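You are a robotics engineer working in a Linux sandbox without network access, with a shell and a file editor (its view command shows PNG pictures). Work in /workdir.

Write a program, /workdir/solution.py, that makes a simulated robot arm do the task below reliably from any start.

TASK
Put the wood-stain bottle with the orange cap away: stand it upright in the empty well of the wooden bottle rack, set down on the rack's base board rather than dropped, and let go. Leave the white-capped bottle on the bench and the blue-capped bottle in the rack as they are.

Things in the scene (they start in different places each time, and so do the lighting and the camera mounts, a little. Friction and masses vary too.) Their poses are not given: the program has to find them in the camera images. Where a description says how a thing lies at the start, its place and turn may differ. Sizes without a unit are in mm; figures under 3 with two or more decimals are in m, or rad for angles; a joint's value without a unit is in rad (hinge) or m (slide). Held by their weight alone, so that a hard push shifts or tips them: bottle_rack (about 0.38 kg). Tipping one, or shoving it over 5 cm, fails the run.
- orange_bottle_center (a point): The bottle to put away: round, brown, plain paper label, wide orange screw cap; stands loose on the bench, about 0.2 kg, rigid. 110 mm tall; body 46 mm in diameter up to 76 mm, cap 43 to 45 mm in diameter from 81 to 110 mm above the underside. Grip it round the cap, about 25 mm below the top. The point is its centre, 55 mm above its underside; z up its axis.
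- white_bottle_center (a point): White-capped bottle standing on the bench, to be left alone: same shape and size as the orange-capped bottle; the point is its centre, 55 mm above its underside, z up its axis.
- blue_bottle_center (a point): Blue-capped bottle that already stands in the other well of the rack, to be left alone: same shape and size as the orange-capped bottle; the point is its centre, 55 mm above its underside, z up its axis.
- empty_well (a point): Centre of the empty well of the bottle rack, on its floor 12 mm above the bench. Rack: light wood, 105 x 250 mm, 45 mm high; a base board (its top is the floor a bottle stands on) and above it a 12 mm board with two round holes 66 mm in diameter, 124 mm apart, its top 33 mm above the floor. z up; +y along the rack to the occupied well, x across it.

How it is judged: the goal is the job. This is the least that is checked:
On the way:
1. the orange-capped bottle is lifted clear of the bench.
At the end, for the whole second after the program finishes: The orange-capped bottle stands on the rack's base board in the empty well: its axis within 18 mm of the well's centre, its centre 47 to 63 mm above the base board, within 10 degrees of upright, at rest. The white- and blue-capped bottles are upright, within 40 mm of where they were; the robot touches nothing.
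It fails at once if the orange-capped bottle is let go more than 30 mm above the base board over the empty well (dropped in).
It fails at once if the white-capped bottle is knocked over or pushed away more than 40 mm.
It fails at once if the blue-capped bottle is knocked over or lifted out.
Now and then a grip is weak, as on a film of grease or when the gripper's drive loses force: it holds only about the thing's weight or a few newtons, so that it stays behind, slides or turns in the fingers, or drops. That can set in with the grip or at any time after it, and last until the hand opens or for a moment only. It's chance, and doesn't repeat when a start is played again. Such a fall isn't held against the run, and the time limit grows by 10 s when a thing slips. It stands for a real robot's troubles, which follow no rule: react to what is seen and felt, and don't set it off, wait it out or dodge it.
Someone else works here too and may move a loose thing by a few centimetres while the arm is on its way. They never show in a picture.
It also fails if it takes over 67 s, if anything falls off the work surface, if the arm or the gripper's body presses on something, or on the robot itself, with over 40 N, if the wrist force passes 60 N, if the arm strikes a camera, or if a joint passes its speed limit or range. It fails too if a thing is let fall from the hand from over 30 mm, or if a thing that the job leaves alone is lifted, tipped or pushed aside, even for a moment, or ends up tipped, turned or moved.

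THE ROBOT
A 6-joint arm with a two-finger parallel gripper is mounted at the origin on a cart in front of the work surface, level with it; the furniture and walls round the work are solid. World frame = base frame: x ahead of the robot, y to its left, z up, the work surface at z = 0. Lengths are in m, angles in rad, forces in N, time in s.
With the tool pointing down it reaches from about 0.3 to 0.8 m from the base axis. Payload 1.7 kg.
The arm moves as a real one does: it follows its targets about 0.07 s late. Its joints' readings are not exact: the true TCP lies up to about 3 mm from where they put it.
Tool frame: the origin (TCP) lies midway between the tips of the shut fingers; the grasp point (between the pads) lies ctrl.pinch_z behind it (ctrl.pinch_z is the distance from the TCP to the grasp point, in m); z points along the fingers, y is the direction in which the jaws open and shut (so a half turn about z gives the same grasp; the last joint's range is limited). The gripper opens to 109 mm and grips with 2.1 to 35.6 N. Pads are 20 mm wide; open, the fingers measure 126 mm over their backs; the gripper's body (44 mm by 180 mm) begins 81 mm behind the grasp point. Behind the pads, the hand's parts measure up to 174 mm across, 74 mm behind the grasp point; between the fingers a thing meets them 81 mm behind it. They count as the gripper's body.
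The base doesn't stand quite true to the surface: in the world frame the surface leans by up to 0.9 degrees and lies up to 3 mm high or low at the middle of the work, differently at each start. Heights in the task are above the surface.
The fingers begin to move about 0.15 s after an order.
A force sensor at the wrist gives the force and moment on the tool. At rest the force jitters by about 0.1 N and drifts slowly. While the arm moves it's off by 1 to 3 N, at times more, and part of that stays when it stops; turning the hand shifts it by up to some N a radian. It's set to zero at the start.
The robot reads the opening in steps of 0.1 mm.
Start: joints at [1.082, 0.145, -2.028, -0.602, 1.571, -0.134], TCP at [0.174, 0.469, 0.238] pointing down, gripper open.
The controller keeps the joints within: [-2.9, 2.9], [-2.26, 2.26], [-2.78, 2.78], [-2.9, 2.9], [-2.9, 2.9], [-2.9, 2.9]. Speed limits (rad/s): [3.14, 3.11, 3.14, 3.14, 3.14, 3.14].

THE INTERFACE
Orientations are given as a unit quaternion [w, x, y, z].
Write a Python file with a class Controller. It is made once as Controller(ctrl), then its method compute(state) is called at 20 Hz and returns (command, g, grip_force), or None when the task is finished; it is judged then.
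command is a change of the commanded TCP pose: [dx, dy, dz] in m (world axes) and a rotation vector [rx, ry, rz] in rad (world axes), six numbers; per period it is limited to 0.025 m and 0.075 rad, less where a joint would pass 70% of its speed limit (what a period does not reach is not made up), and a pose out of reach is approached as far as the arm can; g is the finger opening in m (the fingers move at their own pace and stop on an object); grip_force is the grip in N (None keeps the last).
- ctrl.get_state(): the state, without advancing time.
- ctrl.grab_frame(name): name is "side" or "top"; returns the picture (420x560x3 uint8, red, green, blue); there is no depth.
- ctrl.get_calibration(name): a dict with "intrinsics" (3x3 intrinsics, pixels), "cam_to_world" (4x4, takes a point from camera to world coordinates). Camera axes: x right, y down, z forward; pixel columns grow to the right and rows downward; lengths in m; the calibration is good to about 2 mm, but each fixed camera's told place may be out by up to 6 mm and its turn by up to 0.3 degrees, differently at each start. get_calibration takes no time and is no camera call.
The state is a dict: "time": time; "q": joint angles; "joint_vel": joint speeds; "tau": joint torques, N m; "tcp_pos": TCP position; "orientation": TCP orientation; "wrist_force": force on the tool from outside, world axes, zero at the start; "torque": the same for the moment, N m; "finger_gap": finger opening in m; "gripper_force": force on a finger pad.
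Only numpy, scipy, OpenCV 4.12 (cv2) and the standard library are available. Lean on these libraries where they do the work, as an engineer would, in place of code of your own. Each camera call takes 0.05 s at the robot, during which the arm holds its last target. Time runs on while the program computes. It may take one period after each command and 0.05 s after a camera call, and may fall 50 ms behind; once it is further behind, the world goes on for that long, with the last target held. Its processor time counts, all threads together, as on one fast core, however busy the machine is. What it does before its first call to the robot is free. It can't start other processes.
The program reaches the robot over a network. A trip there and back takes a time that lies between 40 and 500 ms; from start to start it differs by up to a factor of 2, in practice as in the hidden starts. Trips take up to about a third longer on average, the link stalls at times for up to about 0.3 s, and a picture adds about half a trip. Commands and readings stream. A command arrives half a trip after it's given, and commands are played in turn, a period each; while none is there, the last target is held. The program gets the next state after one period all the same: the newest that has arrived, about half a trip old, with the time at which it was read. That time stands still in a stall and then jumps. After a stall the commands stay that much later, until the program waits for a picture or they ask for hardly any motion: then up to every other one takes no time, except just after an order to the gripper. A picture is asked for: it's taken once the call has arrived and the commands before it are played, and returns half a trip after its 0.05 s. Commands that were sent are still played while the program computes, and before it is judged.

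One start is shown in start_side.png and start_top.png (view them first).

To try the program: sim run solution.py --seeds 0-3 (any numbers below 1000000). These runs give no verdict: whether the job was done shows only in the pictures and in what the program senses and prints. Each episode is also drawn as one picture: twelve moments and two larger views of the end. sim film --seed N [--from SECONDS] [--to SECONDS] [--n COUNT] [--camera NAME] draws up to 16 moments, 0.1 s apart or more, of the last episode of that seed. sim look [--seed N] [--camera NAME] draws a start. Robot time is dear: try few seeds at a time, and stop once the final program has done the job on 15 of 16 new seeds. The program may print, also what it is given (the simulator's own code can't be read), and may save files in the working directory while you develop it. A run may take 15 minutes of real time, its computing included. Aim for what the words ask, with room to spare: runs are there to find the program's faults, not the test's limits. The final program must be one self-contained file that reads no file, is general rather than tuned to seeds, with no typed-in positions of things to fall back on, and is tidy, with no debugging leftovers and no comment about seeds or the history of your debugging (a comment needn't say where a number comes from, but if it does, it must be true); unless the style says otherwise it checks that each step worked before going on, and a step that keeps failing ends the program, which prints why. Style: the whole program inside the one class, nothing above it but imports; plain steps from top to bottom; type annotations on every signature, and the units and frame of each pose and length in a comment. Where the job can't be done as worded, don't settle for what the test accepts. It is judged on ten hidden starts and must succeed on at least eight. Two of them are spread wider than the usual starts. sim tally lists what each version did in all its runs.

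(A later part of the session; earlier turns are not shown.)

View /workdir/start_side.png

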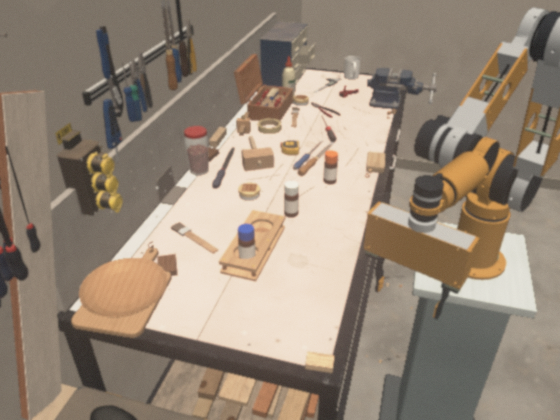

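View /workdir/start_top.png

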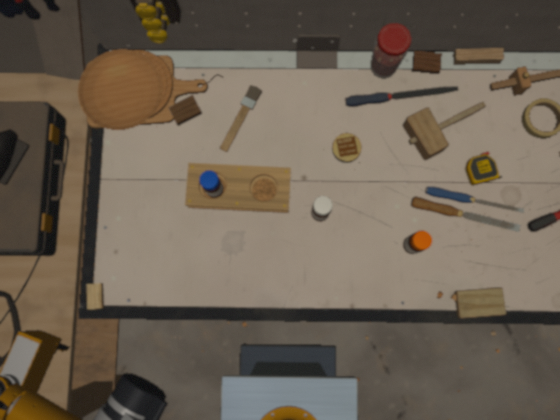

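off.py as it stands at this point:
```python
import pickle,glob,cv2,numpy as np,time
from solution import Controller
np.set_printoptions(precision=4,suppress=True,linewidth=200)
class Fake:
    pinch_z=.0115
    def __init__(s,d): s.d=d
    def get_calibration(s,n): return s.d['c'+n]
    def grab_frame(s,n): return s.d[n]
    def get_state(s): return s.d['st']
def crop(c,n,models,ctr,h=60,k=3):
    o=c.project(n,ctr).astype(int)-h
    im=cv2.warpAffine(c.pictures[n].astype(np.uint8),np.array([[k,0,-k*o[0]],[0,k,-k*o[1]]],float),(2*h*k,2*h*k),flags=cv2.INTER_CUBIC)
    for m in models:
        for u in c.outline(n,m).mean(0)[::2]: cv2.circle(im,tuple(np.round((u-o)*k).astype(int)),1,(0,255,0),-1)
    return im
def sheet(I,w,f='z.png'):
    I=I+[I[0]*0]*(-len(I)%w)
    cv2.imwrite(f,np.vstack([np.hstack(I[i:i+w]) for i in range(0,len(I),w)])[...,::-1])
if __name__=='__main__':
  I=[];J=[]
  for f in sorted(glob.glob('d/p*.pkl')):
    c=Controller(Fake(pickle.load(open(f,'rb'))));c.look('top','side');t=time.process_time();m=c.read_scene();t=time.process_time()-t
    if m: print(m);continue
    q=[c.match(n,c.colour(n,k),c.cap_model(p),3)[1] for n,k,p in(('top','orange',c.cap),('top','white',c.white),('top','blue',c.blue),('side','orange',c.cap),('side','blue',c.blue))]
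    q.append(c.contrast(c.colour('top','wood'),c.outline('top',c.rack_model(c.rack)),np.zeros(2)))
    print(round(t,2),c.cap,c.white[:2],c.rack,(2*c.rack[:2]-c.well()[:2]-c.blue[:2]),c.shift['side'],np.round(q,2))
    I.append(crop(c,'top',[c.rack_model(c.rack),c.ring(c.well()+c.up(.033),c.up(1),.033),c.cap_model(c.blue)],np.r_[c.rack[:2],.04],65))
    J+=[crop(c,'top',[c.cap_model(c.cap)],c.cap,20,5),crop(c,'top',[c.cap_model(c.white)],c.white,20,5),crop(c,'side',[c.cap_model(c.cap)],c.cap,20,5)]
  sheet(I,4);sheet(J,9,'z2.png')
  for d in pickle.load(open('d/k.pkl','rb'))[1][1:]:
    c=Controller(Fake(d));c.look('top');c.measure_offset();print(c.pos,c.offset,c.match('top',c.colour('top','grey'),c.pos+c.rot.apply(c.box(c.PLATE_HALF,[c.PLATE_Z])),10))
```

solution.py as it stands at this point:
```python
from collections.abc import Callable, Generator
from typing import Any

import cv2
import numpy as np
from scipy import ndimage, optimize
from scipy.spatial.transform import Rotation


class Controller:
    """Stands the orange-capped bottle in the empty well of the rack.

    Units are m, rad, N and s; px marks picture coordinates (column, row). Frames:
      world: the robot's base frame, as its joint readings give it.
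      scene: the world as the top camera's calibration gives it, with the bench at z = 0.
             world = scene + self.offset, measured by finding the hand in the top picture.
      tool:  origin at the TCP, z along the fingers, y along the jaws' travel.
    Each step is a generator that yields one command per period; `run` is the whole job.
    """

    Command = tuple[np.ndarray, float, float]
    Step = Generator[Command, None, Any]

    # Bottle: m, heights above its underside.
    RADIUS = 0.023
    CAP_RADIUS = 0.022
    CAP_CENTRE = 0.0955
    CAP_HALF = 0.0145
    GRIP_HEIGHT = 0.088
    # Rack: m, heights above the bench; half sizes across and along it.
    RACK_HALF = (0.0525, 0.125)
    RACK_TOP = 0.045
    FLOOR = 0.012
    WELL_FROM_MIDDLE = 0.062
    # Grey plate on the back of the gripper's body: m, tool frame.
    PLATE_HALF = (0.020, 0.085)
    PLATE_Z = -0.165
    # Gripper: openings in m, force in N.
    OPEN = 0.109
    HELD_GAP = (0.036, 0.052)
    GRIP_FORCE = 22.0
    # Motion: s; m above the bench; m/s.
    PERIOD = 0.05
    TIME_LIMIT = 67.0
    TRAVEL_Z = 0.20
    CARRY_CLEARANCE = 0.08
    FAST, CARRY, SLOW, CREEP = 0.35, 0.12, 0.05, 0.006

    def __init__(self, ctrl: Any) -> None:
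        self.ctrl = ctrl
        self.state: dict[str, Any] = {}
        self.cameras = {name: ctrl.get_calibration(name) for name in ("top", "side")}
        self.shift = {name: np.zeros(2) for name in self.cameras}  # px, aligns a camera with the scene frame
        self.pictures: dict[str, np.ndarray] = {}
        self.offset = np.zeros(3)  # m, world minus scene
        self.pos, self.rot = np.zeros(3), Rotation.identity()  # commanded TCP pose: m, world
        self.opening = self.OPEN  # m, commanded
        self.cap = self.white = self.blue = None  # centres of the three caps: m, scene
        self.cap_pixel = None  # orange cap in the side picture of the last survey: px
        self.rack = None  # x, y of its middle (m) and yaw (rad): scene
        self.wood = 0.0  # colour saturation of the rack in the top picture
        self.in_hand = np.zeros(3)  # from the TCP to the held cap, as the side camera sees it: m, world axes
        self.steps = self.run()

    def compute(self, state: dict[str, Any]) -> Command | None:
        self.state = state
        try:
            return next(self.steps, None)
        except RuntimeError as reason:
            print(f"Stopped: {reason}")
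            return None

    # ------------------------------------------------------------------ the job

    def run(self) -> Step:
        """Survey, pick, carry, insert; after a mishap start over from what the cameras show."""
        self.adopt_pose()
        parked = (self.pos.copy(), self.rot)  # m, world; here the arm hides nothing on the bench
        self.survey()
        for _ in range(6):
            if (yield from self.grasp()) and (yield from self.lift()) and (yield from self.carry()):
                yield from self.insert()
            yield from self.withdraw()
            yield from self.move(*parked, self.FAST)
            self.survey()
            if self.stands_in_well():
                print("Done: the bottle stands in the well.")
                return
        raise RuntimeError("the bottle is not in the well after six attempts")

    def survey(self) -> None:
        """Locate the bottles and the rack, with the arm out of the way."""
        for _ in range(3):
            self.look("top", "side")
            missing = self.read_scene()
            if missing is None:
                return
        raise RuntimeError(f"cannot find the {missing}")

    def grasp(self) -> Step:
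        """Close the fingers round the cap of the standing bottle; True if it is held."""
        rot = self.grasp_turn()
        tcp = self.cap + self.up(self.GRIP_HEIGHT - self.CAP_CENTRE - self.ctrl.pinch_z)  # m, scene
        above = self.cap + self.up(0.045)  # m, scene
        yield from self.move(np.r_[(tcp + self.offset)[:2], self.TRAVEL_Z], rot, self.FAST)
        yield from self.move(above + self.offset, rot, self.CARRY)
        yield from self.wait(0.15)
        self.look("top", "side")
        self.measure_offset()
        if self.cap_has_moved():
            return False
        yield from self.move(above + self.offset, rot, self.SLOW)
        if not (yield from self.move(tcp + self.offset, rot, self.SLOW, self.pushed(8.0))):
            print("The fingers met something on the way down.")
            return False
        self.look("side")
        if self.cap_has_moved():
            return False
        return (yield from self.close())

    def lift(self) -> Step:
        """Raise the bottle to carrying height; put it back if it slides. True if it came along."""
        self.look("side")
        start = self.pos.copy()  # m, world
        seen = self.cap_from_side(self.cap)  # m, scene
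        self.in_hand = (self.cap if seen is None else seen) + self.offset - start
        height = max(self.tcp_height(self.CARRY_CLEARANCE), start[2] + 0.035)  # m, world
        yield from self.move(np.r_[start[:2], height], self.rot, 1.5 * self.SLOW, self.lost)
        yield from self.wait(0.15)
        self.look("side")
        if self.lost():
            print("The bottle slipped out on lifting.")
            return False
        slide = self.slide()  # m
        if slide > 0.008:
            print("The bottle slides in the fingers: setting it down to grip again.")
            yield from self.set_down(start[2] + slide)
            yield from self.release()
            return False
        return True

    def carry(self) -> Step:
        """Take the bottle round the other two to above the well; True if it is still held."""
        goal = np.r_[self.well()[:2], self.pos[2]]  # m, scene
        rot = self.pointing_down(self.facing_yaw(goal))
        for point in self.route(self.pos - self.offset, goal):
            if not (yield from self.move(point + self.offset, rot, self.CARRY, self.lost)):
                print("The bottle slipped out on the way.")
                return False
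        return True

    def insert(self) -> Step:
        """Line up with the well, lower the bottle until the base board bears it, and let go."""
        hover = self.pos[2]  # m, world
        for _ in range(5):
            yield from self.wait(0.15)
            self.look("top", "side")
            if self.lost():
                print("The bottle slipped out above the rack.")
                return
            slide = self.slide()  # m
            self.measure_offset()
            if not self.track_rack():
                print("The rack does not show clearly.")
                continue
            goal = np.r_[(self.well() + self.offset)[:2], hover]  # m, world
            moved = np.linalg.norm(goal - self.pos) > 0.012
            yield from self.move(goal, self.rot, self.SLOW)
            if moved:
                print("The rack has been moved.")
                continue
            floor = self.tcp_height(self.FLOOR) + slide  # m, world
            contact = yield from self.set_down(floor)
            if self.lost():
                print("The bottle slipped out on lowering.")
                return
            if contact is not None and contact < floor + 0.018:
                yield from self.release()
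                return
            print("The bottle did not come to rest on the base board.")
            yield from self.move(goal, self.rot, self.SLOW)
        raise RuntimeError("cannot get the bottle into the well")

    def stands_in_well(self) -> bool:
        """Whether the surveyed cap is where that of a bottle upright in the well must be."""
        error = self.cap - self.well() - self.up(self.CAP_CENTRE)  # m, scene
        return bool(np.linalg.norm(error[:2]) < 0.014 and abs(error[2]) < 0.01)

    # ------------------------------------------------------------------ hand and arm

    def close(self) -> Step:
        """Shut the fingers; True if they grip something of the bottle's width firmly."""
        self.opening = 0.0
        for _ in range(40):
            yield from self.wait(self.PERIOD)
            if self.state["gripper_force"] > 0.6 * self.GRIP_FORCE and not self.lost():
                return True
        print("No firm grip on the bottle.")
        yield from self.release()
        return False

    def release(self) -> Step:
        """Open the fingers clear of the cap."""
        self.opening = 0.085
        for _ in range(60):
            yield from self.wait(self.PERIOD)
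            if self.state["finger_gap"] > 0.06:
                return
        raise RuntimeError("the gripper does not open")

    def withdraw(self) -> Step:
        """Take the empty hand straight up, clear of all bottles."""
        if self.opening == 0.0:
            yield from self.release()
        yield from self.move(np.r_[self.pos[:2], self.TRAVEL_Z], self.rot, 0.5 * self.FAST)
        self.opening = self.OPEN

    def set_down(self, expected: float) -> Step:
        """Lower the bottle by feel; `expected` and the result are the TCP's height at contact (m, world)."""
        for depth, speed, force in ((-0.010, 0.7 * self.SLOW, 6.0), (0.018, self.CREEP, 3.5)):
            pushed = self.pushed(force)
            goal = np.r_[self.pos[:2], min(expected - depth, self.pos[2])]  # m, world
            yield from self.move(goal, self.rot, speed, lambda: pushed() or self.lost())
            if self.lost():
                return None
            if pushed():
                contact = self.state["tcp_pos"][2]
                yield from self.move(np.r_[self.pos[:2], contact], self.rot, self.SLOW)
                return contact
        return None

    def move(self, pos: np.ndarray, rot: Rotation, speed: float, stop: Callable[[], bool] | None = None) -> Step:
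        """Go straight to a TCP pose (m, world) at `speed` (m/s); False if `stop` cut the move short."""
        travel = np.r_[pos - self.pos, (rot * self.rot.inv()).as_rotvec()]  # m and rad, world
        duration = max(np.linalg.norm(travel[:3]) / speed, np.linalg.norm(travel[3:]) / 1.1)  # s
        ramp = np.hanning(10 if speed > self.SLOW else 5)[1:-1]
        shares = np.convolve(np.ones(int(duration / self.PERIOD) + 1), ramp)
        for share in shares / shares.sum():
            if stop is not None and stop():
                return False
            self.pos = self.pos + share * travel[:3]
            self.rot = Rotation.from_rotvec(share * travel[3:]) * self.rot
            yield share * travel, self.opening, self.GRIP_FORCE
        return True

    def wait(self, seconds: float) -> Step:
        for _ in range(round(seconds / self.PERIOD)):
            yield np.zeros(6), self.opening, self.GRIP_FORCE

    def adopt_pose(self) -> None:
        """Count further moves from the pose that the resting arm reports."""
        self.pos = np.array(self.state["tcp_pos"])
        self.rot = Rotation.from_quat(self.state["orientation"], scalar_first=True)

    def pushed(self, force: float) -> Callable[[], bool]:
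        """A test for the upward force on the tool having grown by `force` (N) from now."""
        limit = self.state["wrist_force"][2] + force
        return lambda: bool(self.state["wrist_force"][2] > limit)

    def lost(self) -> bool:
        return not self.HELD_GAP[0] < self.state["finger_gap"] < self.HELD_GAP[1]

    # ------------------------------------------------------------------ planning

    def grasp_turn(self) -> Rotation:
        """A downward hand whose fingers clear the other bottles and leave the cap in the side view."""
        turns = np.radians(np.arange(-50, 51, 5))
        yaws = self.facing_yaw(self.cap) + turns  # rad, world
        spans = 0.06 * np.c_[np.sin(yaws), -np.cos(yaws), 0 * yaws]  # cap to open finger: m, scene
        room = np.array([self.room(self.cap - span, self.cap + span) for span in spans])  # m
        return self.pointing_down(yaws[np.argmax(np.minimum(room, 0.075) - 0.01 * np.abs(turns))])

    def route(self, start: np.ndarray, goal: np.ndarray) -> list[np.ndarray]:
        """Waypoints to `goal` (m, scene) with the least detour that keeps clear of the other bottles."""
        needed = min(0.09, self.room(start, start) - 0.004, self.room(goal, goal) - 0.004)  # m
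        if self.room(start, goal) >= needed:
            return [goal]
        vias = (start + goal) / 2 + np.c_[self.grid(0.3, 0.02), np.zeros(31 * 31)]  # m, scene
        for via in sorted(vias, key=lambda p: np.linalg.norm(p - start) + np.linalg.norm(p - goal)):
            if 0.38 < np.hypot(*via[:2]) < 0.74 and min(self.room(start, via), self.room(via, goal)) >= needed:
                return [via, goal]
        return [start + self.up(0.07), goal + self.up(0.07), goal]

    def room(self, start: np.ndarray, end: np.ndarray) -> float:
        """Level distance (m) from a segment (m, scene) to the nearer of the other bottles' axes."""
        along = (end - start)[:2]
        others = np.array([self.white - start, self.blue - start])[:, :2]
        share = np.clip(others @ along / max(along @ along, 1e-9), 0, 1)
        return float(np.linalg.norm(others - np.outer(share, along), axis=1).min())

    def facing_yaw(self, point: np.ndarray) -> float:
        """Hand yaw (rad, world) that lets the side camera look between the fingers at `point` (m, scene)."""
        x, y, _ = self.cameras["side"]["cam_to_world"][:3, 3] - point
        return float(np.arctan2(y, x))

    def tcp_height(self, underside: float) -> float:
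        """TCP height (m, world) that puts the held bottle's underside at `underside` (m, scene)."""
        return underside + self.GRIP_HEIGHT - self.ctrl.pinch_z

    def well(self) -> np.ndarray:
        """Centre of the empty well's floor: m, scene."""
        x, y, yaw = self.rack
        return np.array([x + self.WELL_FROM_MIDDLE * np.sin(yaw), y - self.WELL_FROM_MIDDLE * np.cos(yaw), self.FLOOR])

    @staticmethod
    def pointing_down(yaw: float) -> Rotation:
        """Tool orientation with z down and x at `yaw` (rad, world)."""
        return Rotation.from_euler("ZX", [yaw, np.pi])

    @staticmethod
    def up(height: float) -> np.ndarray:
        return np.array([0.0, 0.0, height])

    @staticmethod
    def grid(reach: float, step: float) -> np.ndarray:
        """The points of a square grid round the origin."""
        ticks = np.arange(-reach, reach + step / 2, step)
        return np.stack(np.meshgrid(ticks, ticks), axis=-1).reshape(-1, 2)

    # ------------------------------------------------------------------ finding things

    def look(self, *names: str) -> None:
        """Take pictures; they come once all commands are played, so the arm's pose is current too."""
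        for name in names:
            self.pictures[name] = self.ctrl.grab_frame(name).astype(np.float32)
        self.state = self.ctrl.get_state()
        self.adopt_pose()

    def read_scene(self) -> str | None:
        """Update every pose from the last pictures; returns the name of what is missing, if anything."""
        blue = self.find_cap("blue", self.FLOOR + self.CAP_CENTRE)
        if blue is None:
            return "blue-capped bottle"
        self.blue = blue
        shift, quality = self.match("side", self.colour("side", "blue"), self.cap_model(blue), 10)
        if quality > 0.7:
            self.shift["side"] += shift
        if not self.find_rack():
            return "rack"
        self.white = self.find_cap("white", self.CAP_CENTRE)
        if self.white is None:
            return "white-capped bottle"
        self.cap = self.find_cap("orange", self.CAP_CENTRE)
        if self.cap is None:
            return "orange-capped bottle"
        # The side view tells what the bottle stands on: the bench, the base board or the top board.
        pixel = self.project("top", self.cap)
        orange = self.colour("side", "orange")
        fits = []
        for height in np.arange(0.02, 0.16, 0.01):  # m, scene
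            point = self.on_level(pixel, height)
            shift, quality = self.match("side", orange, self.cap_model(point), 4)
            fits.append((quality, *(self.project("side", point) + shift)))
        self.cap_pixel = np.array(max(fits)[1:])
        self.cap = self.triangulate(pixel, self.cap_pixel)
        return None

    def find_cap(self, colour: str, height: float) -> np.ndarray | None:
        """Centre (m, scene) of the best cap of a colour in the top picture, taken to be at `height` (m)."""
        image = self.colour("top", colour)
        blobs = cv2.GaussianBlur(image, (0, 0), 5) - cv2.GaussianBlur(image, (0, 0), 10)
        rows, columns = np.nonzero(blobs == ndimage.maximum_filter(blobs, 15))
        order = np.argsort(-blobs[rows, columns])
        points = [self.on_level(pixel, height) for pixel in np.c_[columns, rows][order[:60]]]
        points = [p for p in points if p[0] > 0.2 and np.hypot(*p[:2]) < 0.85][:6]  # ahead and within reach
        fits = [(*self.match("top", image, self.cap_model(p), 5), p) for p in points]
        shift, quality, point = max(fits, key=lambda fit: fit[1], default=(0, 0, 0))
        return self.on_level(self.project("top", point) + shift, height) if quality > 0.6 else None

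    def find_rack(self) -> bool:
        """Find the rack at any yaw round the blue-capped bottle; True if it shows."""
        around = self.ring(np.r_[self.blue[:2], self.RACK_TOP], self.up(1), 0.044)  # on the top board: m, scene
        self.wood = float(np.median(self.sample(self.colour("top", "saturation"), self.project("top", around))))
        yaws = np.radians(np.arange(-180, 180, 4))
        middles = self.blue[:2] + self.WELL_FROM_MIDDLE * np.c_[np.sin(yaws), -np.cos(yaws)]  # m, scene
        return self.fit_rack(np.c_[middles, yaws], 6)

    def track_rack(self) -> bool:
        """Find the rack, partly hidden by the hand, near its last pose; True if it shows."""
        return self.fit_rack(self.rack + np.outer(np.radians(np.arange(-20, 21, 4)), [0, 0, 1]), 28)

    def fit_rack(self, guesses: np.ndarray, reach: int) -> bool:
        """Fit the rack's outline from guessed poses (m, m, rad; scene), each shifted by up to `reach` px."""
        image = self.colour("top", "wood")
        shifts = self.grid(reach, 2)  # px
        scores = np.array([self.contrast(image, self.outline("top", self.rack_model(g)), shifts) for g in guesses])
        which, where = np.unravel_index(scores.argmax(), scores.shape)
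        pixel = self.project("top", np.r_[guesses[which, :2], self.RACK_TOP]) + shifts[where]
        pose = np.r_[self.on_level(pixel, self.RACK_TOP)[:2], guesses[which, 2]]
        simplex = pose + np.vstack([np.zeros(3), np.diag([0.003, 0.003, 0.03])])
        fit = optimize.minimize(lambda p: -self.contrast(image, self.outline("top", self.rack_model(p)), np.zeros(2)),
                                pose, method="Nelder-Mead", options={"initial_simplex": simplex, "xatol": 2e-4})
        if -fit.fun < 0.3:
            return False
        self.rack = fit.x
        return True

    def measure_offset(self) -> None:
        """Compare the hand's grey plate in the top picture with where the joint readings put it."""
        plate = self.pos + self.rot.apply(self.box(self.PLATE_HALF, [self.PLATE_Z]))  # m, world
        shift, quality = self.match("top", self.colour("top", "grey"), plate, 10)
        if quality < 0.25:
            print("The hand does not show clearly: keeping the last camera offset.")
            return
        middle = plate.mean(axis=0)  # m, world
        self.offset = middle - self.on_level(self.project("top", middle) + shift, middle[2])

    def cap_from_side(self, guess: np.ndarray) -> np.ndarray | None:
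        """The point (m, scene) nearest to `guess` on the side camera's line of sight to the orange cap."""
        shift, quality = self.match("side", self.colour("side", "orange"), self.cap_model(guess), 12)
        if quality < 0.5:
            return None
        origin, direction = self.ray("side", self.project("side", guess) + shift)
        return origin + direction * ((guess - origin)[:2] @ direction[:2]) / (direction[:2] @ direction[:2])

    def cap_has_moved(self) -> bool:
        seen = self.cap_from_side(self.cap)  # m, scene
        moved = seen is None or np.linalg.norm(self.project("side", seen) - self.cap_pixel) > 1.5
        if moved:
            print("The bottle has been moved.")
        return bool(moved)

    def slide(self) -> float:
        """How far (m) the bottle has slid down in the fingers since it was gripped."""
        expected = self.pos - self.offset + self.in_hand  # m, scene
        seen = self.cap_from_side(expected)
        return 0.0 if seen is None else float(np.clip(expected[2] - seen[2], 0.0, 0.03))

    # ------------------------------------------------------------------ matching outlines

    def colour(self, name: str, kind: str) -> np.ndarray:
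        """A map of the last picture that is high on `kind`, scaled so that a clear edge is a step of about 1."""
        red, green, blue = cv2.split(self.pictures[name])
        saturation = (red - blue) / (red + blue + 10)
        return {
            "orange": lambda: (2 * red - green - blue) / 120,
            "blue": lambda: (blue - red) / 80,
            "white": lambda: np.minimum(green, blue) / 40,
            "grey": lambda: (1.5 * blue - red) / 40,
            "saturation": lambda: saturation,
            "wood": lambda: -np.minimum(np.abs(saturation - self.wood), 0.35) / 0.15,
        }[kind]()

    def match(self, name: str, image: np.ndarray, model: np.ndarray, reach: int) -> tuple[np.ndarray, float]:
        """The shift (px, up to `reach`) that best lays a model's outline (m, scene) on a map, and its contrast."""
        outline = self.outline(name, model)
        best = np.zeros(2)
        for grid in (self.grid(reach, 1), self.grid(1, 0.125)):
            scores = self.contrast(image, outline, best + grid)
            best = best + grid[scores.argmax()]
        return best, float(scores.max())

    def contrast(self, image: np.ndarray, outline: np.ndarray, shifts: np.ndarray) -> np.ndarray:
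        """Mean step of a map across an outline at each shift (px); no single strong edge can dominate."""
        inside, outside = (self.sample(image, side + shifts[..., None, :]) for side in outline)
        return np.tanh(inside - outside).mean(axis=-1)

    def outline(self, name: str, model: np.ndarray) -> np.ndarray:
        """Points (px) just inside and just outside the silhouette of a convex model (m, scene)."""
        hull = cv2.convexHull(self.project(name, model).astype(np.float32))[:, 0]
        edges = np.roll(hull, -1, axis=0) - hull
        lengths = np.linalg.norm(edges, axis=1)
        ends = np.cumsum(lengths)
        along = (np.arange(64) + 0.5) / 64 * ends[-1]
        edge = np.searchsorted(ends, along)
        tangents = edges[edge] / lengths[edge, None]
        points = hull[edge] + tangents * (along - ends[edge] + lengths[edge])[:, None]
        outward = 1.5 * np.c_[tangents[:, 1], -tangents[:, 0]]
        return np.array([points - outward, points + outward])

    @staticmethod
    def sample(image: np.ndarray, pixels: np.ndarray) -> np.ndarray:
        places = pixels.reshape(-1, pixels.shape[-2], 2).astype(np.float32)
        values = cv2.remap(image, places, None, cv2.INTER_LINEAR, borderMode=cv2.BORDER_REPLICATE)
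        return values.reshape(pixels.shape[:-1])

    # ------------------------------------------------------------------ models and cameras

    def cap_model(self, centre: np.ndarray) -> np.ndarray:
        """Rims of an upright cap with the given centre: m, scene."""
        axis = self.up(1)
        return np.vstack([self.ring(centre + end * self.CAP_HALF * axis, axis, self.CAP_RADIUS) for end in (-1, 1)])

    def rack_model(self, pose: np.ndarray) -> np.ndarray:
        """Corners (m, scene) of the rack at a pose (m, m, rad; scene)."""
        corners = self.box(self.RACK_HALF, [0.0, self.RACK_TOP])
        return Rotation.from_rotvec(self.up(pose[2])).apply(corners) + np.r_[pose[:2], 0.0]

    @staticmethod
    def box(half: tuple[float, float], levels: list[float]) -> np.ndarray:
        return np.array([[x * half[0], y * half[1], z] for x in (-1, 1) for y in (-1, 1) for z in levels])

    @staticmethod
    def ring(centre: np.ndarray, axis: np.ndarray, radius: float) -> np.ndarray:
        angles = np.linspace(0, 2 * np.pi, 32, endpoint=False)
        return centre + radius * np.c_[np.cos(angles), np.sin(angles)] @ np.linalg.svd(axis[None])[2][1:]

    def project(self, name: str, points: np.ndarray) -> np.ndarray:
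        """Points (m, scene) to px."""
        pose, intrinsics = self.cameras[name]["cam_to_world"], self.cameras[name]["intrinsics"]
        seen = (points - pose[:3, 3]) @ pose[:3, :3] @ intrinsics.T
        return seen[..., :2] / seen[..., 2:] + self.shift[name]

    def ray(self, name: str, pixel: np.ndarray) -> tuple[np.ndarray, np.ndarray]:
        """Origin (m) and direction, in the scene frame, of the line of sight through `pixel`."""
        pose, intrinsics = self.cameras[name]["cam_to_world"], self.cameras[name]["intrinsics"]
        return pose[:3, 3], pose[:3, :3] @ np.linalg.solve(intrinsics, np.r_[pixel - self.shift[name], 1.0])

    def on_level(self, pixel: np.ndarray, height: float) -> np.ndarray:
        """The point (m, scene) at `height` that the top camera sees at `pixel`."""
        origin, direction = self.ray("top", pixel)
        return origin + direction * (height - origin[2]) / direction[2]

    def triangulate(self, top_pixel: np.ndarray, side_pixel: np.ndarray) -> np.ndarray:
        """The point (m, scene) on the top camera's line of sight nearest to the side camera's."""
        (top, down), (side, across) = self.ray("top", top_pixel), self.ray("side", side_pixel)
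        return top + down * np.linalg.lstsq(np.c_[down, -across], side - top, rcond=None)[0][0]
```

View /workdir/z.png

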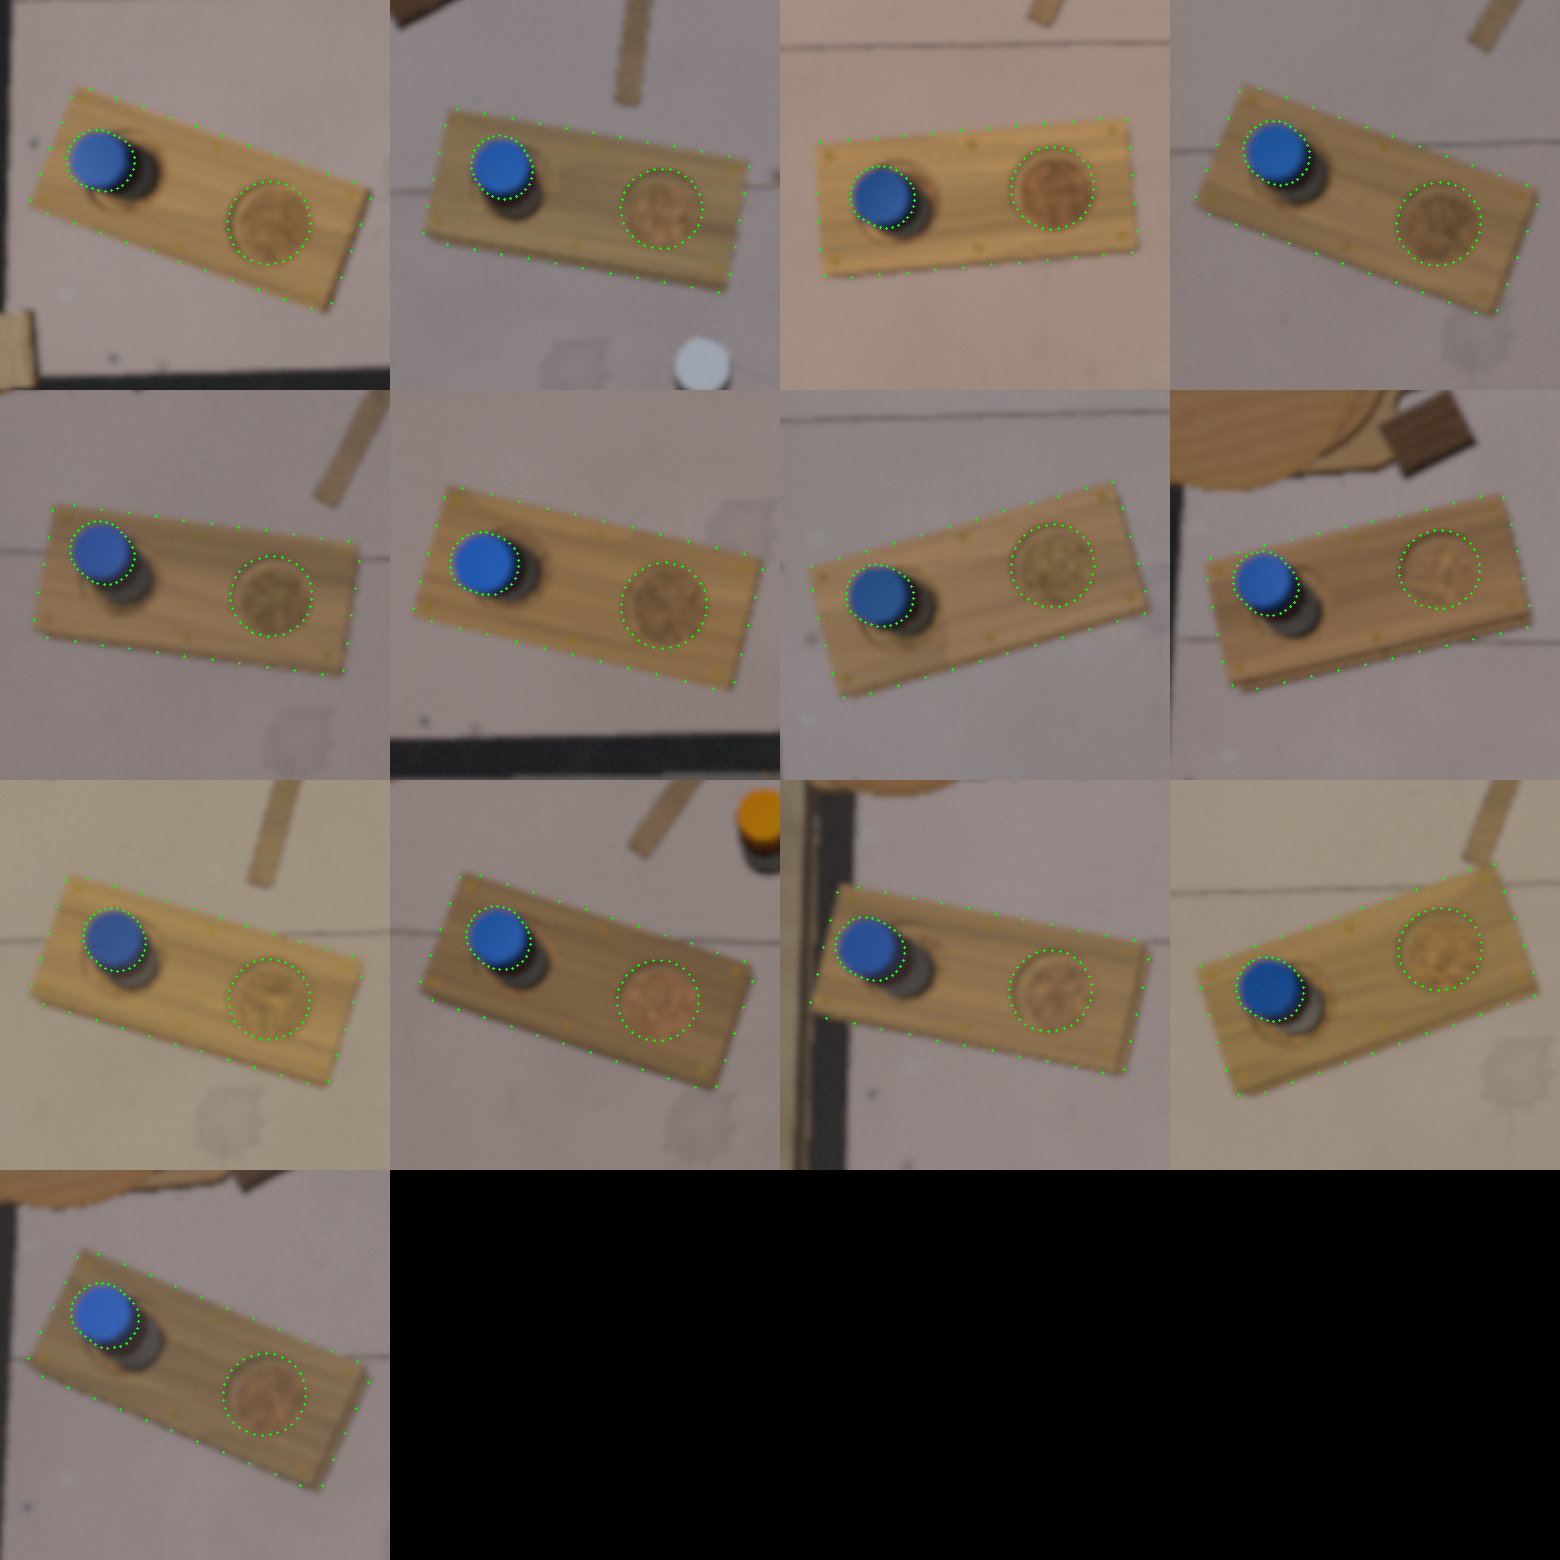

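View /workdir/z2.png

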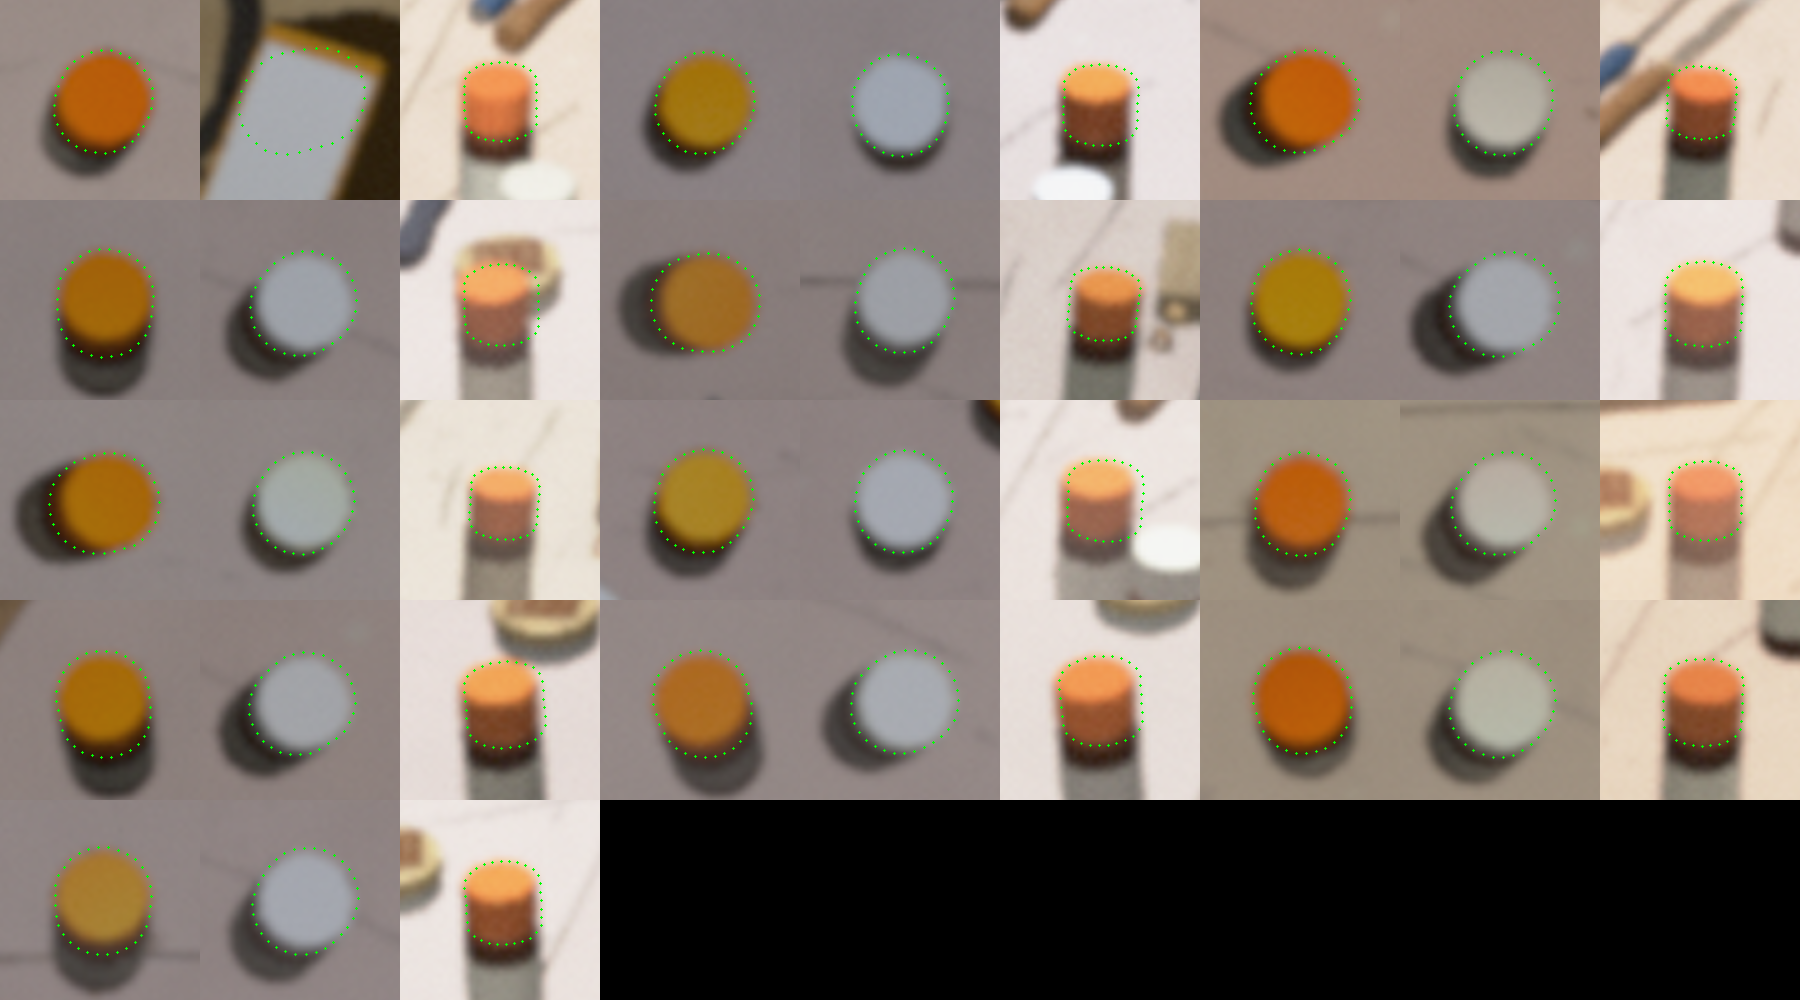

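```bash
cd /workdir; python - <<'E'
from off import *
from scipy import optimize
C=[]
for d in pickle.load(open('d/k.pkl','rb'))[1][1:]:
    c=Controller(Fake(d));c.look('top');C.append((c,c.colour('top','grey')))
def f(a): return -sum(c.contrast(im*.5,c.outline('top',c.pos+c.rot.apply(c.box(a[:2]/1e3,[a[2]/1e3]))),a[3:]) for c,im in C)
r=optimize.minimize(f,[20,85,-176,-.5,-1.5],method='Powell');print(r.x,r.fun);a=r.x
for c,im in C: print(c.match('top',im,c.pos+c.rot.apply(c.box(a[:2]/1e3,[a[2]/1e3])),10))
E
python - <<'E'
s=open('/workdir/solution.py').read()
s=s.replace("""        points = [p for p in points if p[0] > 0.2 and np.hypot(*p[:2]) < 0.85][:6]  # ahead and within reach
        fits = [(*self.match("top", image, self.cap_model(p), 5), p) for p in points]
""","""        points = [p for p in points if p[0] > 0.2 and np.hypot(*p[:2]) < 0.88 and np.hypot(*(p - self.pos)[:2]) > 0.16]
        lid = self.ring(self.up(self.CAP_HALF), self.up(1), self.CAP_RADIUS)  # m, from the cap's centre
        fits = [(*self.match("top", image, p + lid, 6), p) for p in points[:8]]
""").replace("quality > 0.7:","quality > 0.5:").replace("quality > 0.6 else","quality > 0.5 else")
open('/workdir/solution.py','w').write(s)
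s=open('/workdir/off.py').read()
s=s.replace("c.cap_model(p),3)","c.cap_model(p)[32*(n=='top'):],3)")
open('/workdir/off.py','w').write(s)
E
python off.py | head -16
```

```text
[  18.9333   84.1731 -178.5411   -0.0345   -1.5141] -4.79823
(array([-0.875, -1.875]), 0.8403956294059753)
(array([-0.5, -2. ]), 0.8584645986557007)
(array([ 0.125, -1.125]), 0.8399397134780884)
(array([-0.25, -1.75]), 0.39333635568618774)
(array([ 0.5  , -1.625]), 0.3763207197189331)
(array([ 0.125, -0.875]), 0.6962106227874756)
(array([ 0.5 , -1.25]), 0.7944056987762451)
(array([-0.125, -1.375]), 0.8123601078987122)
(array([ 2.   , -2.125]), 0.7234286069869995)
0.1 [ 0.5007 -0.1865  0.0953] [ 0.5521 -0.018 ] [ 0.57    0.1815 -0.4424] [-0.0015  0.0001] [1.875 2.75 ] [0.89 0.65 0.89 0.72 0.86 0.82]
white-capped bottle
white-capped bottle
0.1 [ 0.4689 -0.0803  0.0908] [0.4584 0.034 ] [ 0.6068  0.1261 -0.1986] [0.0052 0.0023] [-0.5    0.375] [0.81 0.75 0.92 0.71 0.79 0.79]
0.1 [ 0.4736 -0.2419  0.098 ] [ 0.5298 -0.05  ] [0.4906 0.1948 0.0742] [0.006  0.0026] [-1.25  0.25] [0.89 0.71 0.88 0.68 0.85 0.79]
0.09 [0.6918 0.0114 0.0938] [ 0.5216 -0.1659] [ 0.5695  0.2276 -0.382 ] [0.0004 0.0025] [-1.625 -1.   ] [0.82 0.75 0.9  0.62 0.7  0.83]
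0.1 [ 0.372  -0.2475  0.094 ] [ 0.5916 -0.0906] [ 0.5866  0.2235 -0.1104] [-0.004   0.0003] [-1.125 -0.875] [0.74 0.74 0.85 0.71 0.81 0.79]
0.11 [ 0.4955 -0.0116  0.0916] [ 0.4861 -0.2433] [ 0.4219  0.2559 -0.2436] [ 0.0021 -0.0003] [-1.5   0.25] [0.82 0.75 0.93 0.67 0.86 0.86]
0.11 [ 0.4035 -0.2513  0.0969] [ 0.4617 -0.0716] [0.4735 0.284  0.26  ] [-0.0029  0.0018] [ 0.375 -0.625] [0.83 0.7  0.85 0.68 0.74 0.83]
0.11 [ 0.5327 -0.0596  0.1009] [ 0.4747 -0.0029] [0.6637 0.3108 0.2418] [ 0.0013 -0.002 ] [0.625 4.875] [0.75 0.76 0.88 0.69 0.79 0.83]
0.11 [ 0.608  -0.0476  0.0951] [ 0.5539 -0.2009] [ 0.5804  0.1646 -0.3207] [0.0018 0.0048] [-1.     1.875] [0.88 0.73 0.85 0.63 0.66 0.8 ]
white-capped bottle
0.11 [0.6989 0.0955 0.0964] [ 0.5057 -0.2091] [ 0.58    0.2383 -0.2936] [0.0047 0.0027] [-1.375 -0.75 ] [0.81 0.76 0.9  0.7  0.8  0.79]
0.11 [0.6729 0.1171 0.09  ] [ 0.4856 -0.1967] [ 0.5979  0.3684 -0.2149] [ 0.0034 -0.0014] [ 6.125 -1.25 ] [0.8  0.76 0.85 0.78 0.84 0.82]
0.11 [0.5164 0.0709 0.096 ] [ 0.5169 -0.1442] [0.5385 0.2625 0.328 ] [0.0019 0.0013] [-3.25 -1.  ] [0.9  0.75 0.89 0.65 0.88 0.8 ]
0.09 [ 0.6273 -0.0081  0.0885] [ 0.5237 -0.157 ] [ 0.6082  0.319  -0.4102] [0.0019 0.0051] [1.125 1.   ] [0.71 0.73 0.89 0.75 0.83 0.73]
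```

```bash
cd /workdir; python - <<'E'
s=open('/workdir/solution.py').read()
s=s.replace("(1.5 * blue - red) / 40","(1.5 * np.minimum(red, blue) - np.maximum(red, blue)) / 60")
s=s.replace("(0.020, 0.085)","(0.019, 0.0845)").replace("PLATE_Z = -0.165","PLATE_Z = -0.178")
s=s.replace("np.minimum(green, blue) / 40","np.minimum(green, blue) / 30")
s=s.replace("""        blobs = cv2.GaussianBlur(image, (0, 0), 5) - cv2.GaussianBlur(image, (0, 0), 10)
""","""        blobs = ndimage.white_tophat(ndimage.grey_opening(image, 9), 25)  # bright patches of a cap's size
        blobs = cv2.GaussianBlur(blobs, (0, 0), 4)
""")
open('/workdir/solution.py','w').write(s)
E
python off.py; python - <<'E'
from off import *
for d in pickle.load(open('d/k.pkl','rb'))[1]:
    c=Controller(Fake(d));c.look('top','side');c.pos*=0
    p=np.array([.595,.238,.107]);print(c.find_cap('white',.095),c.match('side',c.colour('side','blue'),c.cap_model(p),8))
E
```

```text
white-capped bottle
white-capped bottle
0.13 [ 0.5311 -0.0952  0.0908] [ 0.5814 -0.4314] [ 0.454   0.3159 -0.3699] [0.0001 0.0011] [-1.25   2.125] [0.91 0.53 0.87 0.83 0.89 0.84]
0.14 [ 0.4689 -0.0803  0.0908] [ 0.7807 -0.2888] [ 0.6068  0.1261 -0.1986] [0.0052 0.0023] [-0.5    0.375] [0.81 0.51 0.92 0.71 0.79 0.79]
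white-capped bottle
white-capped bottle
white-capped bottle
white-capped bottle
0.12 [ 0.4035 -0.2513  0.0969] [ 0.5775 -0.4389] [0.4735 0.284  0.26  ] [-0.0029  0.0018] [ 0.375 -0.625] [0.83 0.52 0.85 0.68 0.74 0.83]
0.14 [ 0.5327 -0.0596  0.1009] [ 0.4747 -0.0029] [0.6637 0.3108 0.2418] [ 0.0013 -0.002 ] [0.625 4.875] [0.75 0.85 0.88 0.69 0.79 0.83]
0.14 [ 0.608  -0.0476  0.0951] [ 0.5539 -0.2009] [ 0.5804  0.1646 -0.3207] [0.0018 0.0048] [-1.     1.875] [0.88 0.83 0.85 0.63 0.66 0.8 ]
white-capped bottle
white-capped bottle
white-capped bottle
white-capped bottle
white-capped bottle
[0.3802 0.1004 0.2008] [-0.0033 -0.0003 -0.    ] (array([-0.125, -1.875]), 0.7513490915298462)
[0.3804 0.0503 0.101 ] [-0.0038 -0.0005  0.    ] (array([-0.25, -2.  ]), 0.7508171796798706)
[0.3803 0.0504 0.1009] [-0.0021 -0.0002 -0.    ] (array([-0.125, -1.125]), 0.7332286834716797)
[0.3801 0.0504 0.1007] [-0.0029 -0.0005  0.    ] (array([-0.25, -1.5 ]), 0.33447355031967163)
[0.3803 0.0504 0.1009] [-0.0025  0.0013  0.    ] (array([ 0.625, -1.25 ]), 0.34319868683815)
[ 0.5002 -0.1896  0.1609] [-0.0019  0.0001  0.    ] (array([ 0., -1.]), 0.6210333108901978)
[ 0.5003 -0.1899  0.1606] [-0.0026  0.0005 -0.    ] (array([ 0.25 , -1.375]), 0.7191369533538818)
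[0.5505 0.1203 0.1813] [-0.0026 -0.0005  0.    ] (array([-0.25 , -1.375]), 0.7263714075088501)
[0.5509 0.1203 0.1801] [-0.004   0.0018  0.    ] (array([ 1.   , -2.125]), 0.6482327580451965)
[0.2122 0.5678 0.095 ] (array([0.75, 2.25]), 0.8549633026123047)
[0.3946 0.207  0.095 ] (array([0.75, 2.25]), 0.8534358143806458)
[0.39   0.1328 0.095 ] (array([0.75, 2.25]), 0.8541440367698669)
[0.3892 0.1319 0.095 ] (array([0.75, 2.25]), 0.8535675406455994)
[0.4398 0.0525 0.095 ] (array([0.75, 2.25]), 0.8558887839317322)
[ 0.3335 -0.1291  0.095 ] (array([0.75, 2.25]), 0.8555594682693481)
[ 0.3037 -0.2107  0.095 ] (array([0.75, 2.25]), 0.8544361591339111)
[ 0.4656 -0.1215  0.095 ] (array([0.75, 2.25]), 0.8534873723983765)
[0.2495 0.0138 0.095 ] (array([0.75, 2.25]), 0.856106162071228)
[0.3782 0.0495 0.095 ] (array([0.75, 2.25]), 0.8547319769859314)
```

```bash
cd /workdir; python - <<'E'
s=open('/workdir/solution.py').read()
a=s.index("        blobs = ndimage.white");b=s.index("    def find_rack")
s=s[:a]+'''        lid = self.ring(self.up(self.CAP_HALF), self.up(1), self.CAP_RADIUS)  # m, from the cap's centre
        spots = self.grid(0.88, 0.005)  # m, scene
        spots = spots[(spots[:, 0] > 0.2) & (np.hypot(*spots.T) < 0.88)]  # ahead of the robot and within reach
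        spots = np.insert(spots[np.hypot(*(spots - self.pos[:2]).T) > 0.16], 2, height, axis=1)  # not the hand
        middle = spots.mean(axis=0)
        shifts = self.project("top", spots + lid.mean(axis=0)) - self.project("top", middle + lid.mean(axis=0))
        spot = spots[self.contrast(2 * image, self.outline("top", middle + lid)[:, ::4], shifts).argmax()]
        shift, quality = self.match("top", image, spot + lid, 3)
        return self.on_level(self.project("top", spot) + shift, height) if quality > 0.5 else None

'''+s[b:]
s=s.replace("""        places = pixels.reshape(-1, pixels.shape[-2], 2).astype(np.float32)
        values = cv2.remap(image, places, None, cv2.INTER_LINEAR, borderMode=cv2.BORDER_REPLICATE)
        return values.reshape(pixels.shape[:-1])
""","""        \"\"\"A map's values at `pixels`, read in batches small enough for cv2.remap.\"\"\"
        places = pixels.reshape(-1, pixels.shape[-2], 2).astype(np.float32)
        values = [cv2.remap(image, places[i:i + 30000], None, cv2.INTER_LINEAR, borderMode=cv2.BORDER_REPLICATE)
                  for i in range(0, len(places), 30000)]
        return np.vstack(values).reshape(pixels.shape[:-1])
""").replace("from scipy import ndimage, optimize","from scipy import optimize")
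open('/workdir/solution.py','w').write(s)
E
python off.py|head -16
```

```text
0.16 [ 0.5005 -0.1864  0.0958] [ 0.5518 -0.018 ] [ 0.57    0.1816 -0.4409] [-0.0015  0.0003] [1.75 2.75] [0.89 0.74 0.89 0.72 0.86 0.82]
0.14 [ 0.4857 -0.0632  0.0969] [ 0.528  -0.1655] [0.6288 0.3175 0.3993] [0.0019 0.0041] [-0.625 -1.875] [0.89 0.62 0.87 0.77 0.89 0.84]
0.15 [ 0.5313 -0.0951  0.0908] [0.4803 0.38  ] [ 0.4539  0.316  -0.3701] [-0.      0.0014] [-1.25   2.125] [0.91 0.62 0.87 0.83 0.89 0.84]
0.15 [ 0.4688 -0.0803  0.0908] [0.4582 0.0339] [ 0.6067  0.126  -0.1986] [0.0052 0.0024] [-0.5    0.375] [0.81 0.85 0.92 0.71 0.79 0.79]
0.14 [ 0.4738 -0.2421  0.0985] [ 0.5297 -0.05  ] [0.4905 0.1947 0.0739] [0.0059 0.0027] [-1.25   0.375] [0.89 0.81 0.88 0.68 0.85 0.79]
0.15 [0.6917 0.0117 0.0937] [ 0.5214 -0.1659] [ 0.5695  0.2277 -0.3824] [0.0004 0.0027] [-1.625 -1.   ] [0.82 0.84 0.9  0.62 0.7  0.83]
0.16 [ 0.3721 -0.2476  0.094 ] [ 0.5915 -0.0906] [ 0.5867  0.2234 -0.1093] [-0.0039  0.0002] [-1.125 -0.875] [0.74 0.84 0.85 0.71 0.81 0.79]
0.14 [ 0.4955 -0.0118  0.0912] [ 0.4862 -0.2434] [ 0.4219  0.256  -0.2447] [ 0.0022 -0.0002] [-1.5   0.25] [0.82 0.84 0.93 0.67 0.86 0.86]
0.14 [ 0.4034 -0.2513  0.097 ] [ 0.4617 -0.0715] [0.4735 0.2838 0.2591] [-0.0028  0.0015] [ 0.25  -0.625] [0.83 0.79 0.85 0.68 0.74 0.83]
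0.13 [ 0.5327 -0.0596  0.1008] [ 0.4744 -0.0027] [0.6637 0.3109 0.2418] [ 0.0012 -0.002 ] [0.625 4.875] [0.75 0.85 0.88 0.69 0.79 0.83]
0.13 [ 0.6081 -0.0476  0.0951] [ 0.5538 -0.2008] [ 0.5804  0.1647 -0.3207] [0.0018 0.005 ] [-1.     1.875] [0.88 0.83 0.85 0.63 0.66 0.8 ]
0.13 [ 0.5206 -0.0131  0.1006] [ 0.5824 -0.2173] [ 0.4317  0.2458 -0.4234] [ 0.0022 -0.0024] [-7.75  0.25] [0.87 0.6  0.89 0.72 0.83 0.82]
0.14 [0.6989 0.0955 0.0969] [ 0.5056 -0.2091] [ 0.58    0.2384 -0.2928] [0.0047 0.0028] [-1.375 -0.625] [0.81 0.85 0.9  0.7  0.8  0.79]
0.15 [0.6729 0.1172 0.09  ] [ 0.4855 -0.1967] [ 0.598   0.3684 -0.2143] [ 0.0032 -0.0012] [ 6.125 -1.25 ] [0.8  0.85 0.85 0.78 0.84 0.82]
0.14 [0.5166 0.0708 0.0961] [ 0.5167 -0.1442] [0.5384 0.2626 0.3285] [0.002  0.0012] [-3.25 -1.  ] [0.9  0.84 0.89 0.65 0.88 0.8 ]
0.14 [ 0.6273 -0.0081  0.0885] [ 0.5236 -0.1571] [ 0.6081  0.319  -0.4099] [0.0016 0.0049] [1.125 1.   ] [0.71 0.83 0.89 0.75 0.83 0.73]
```

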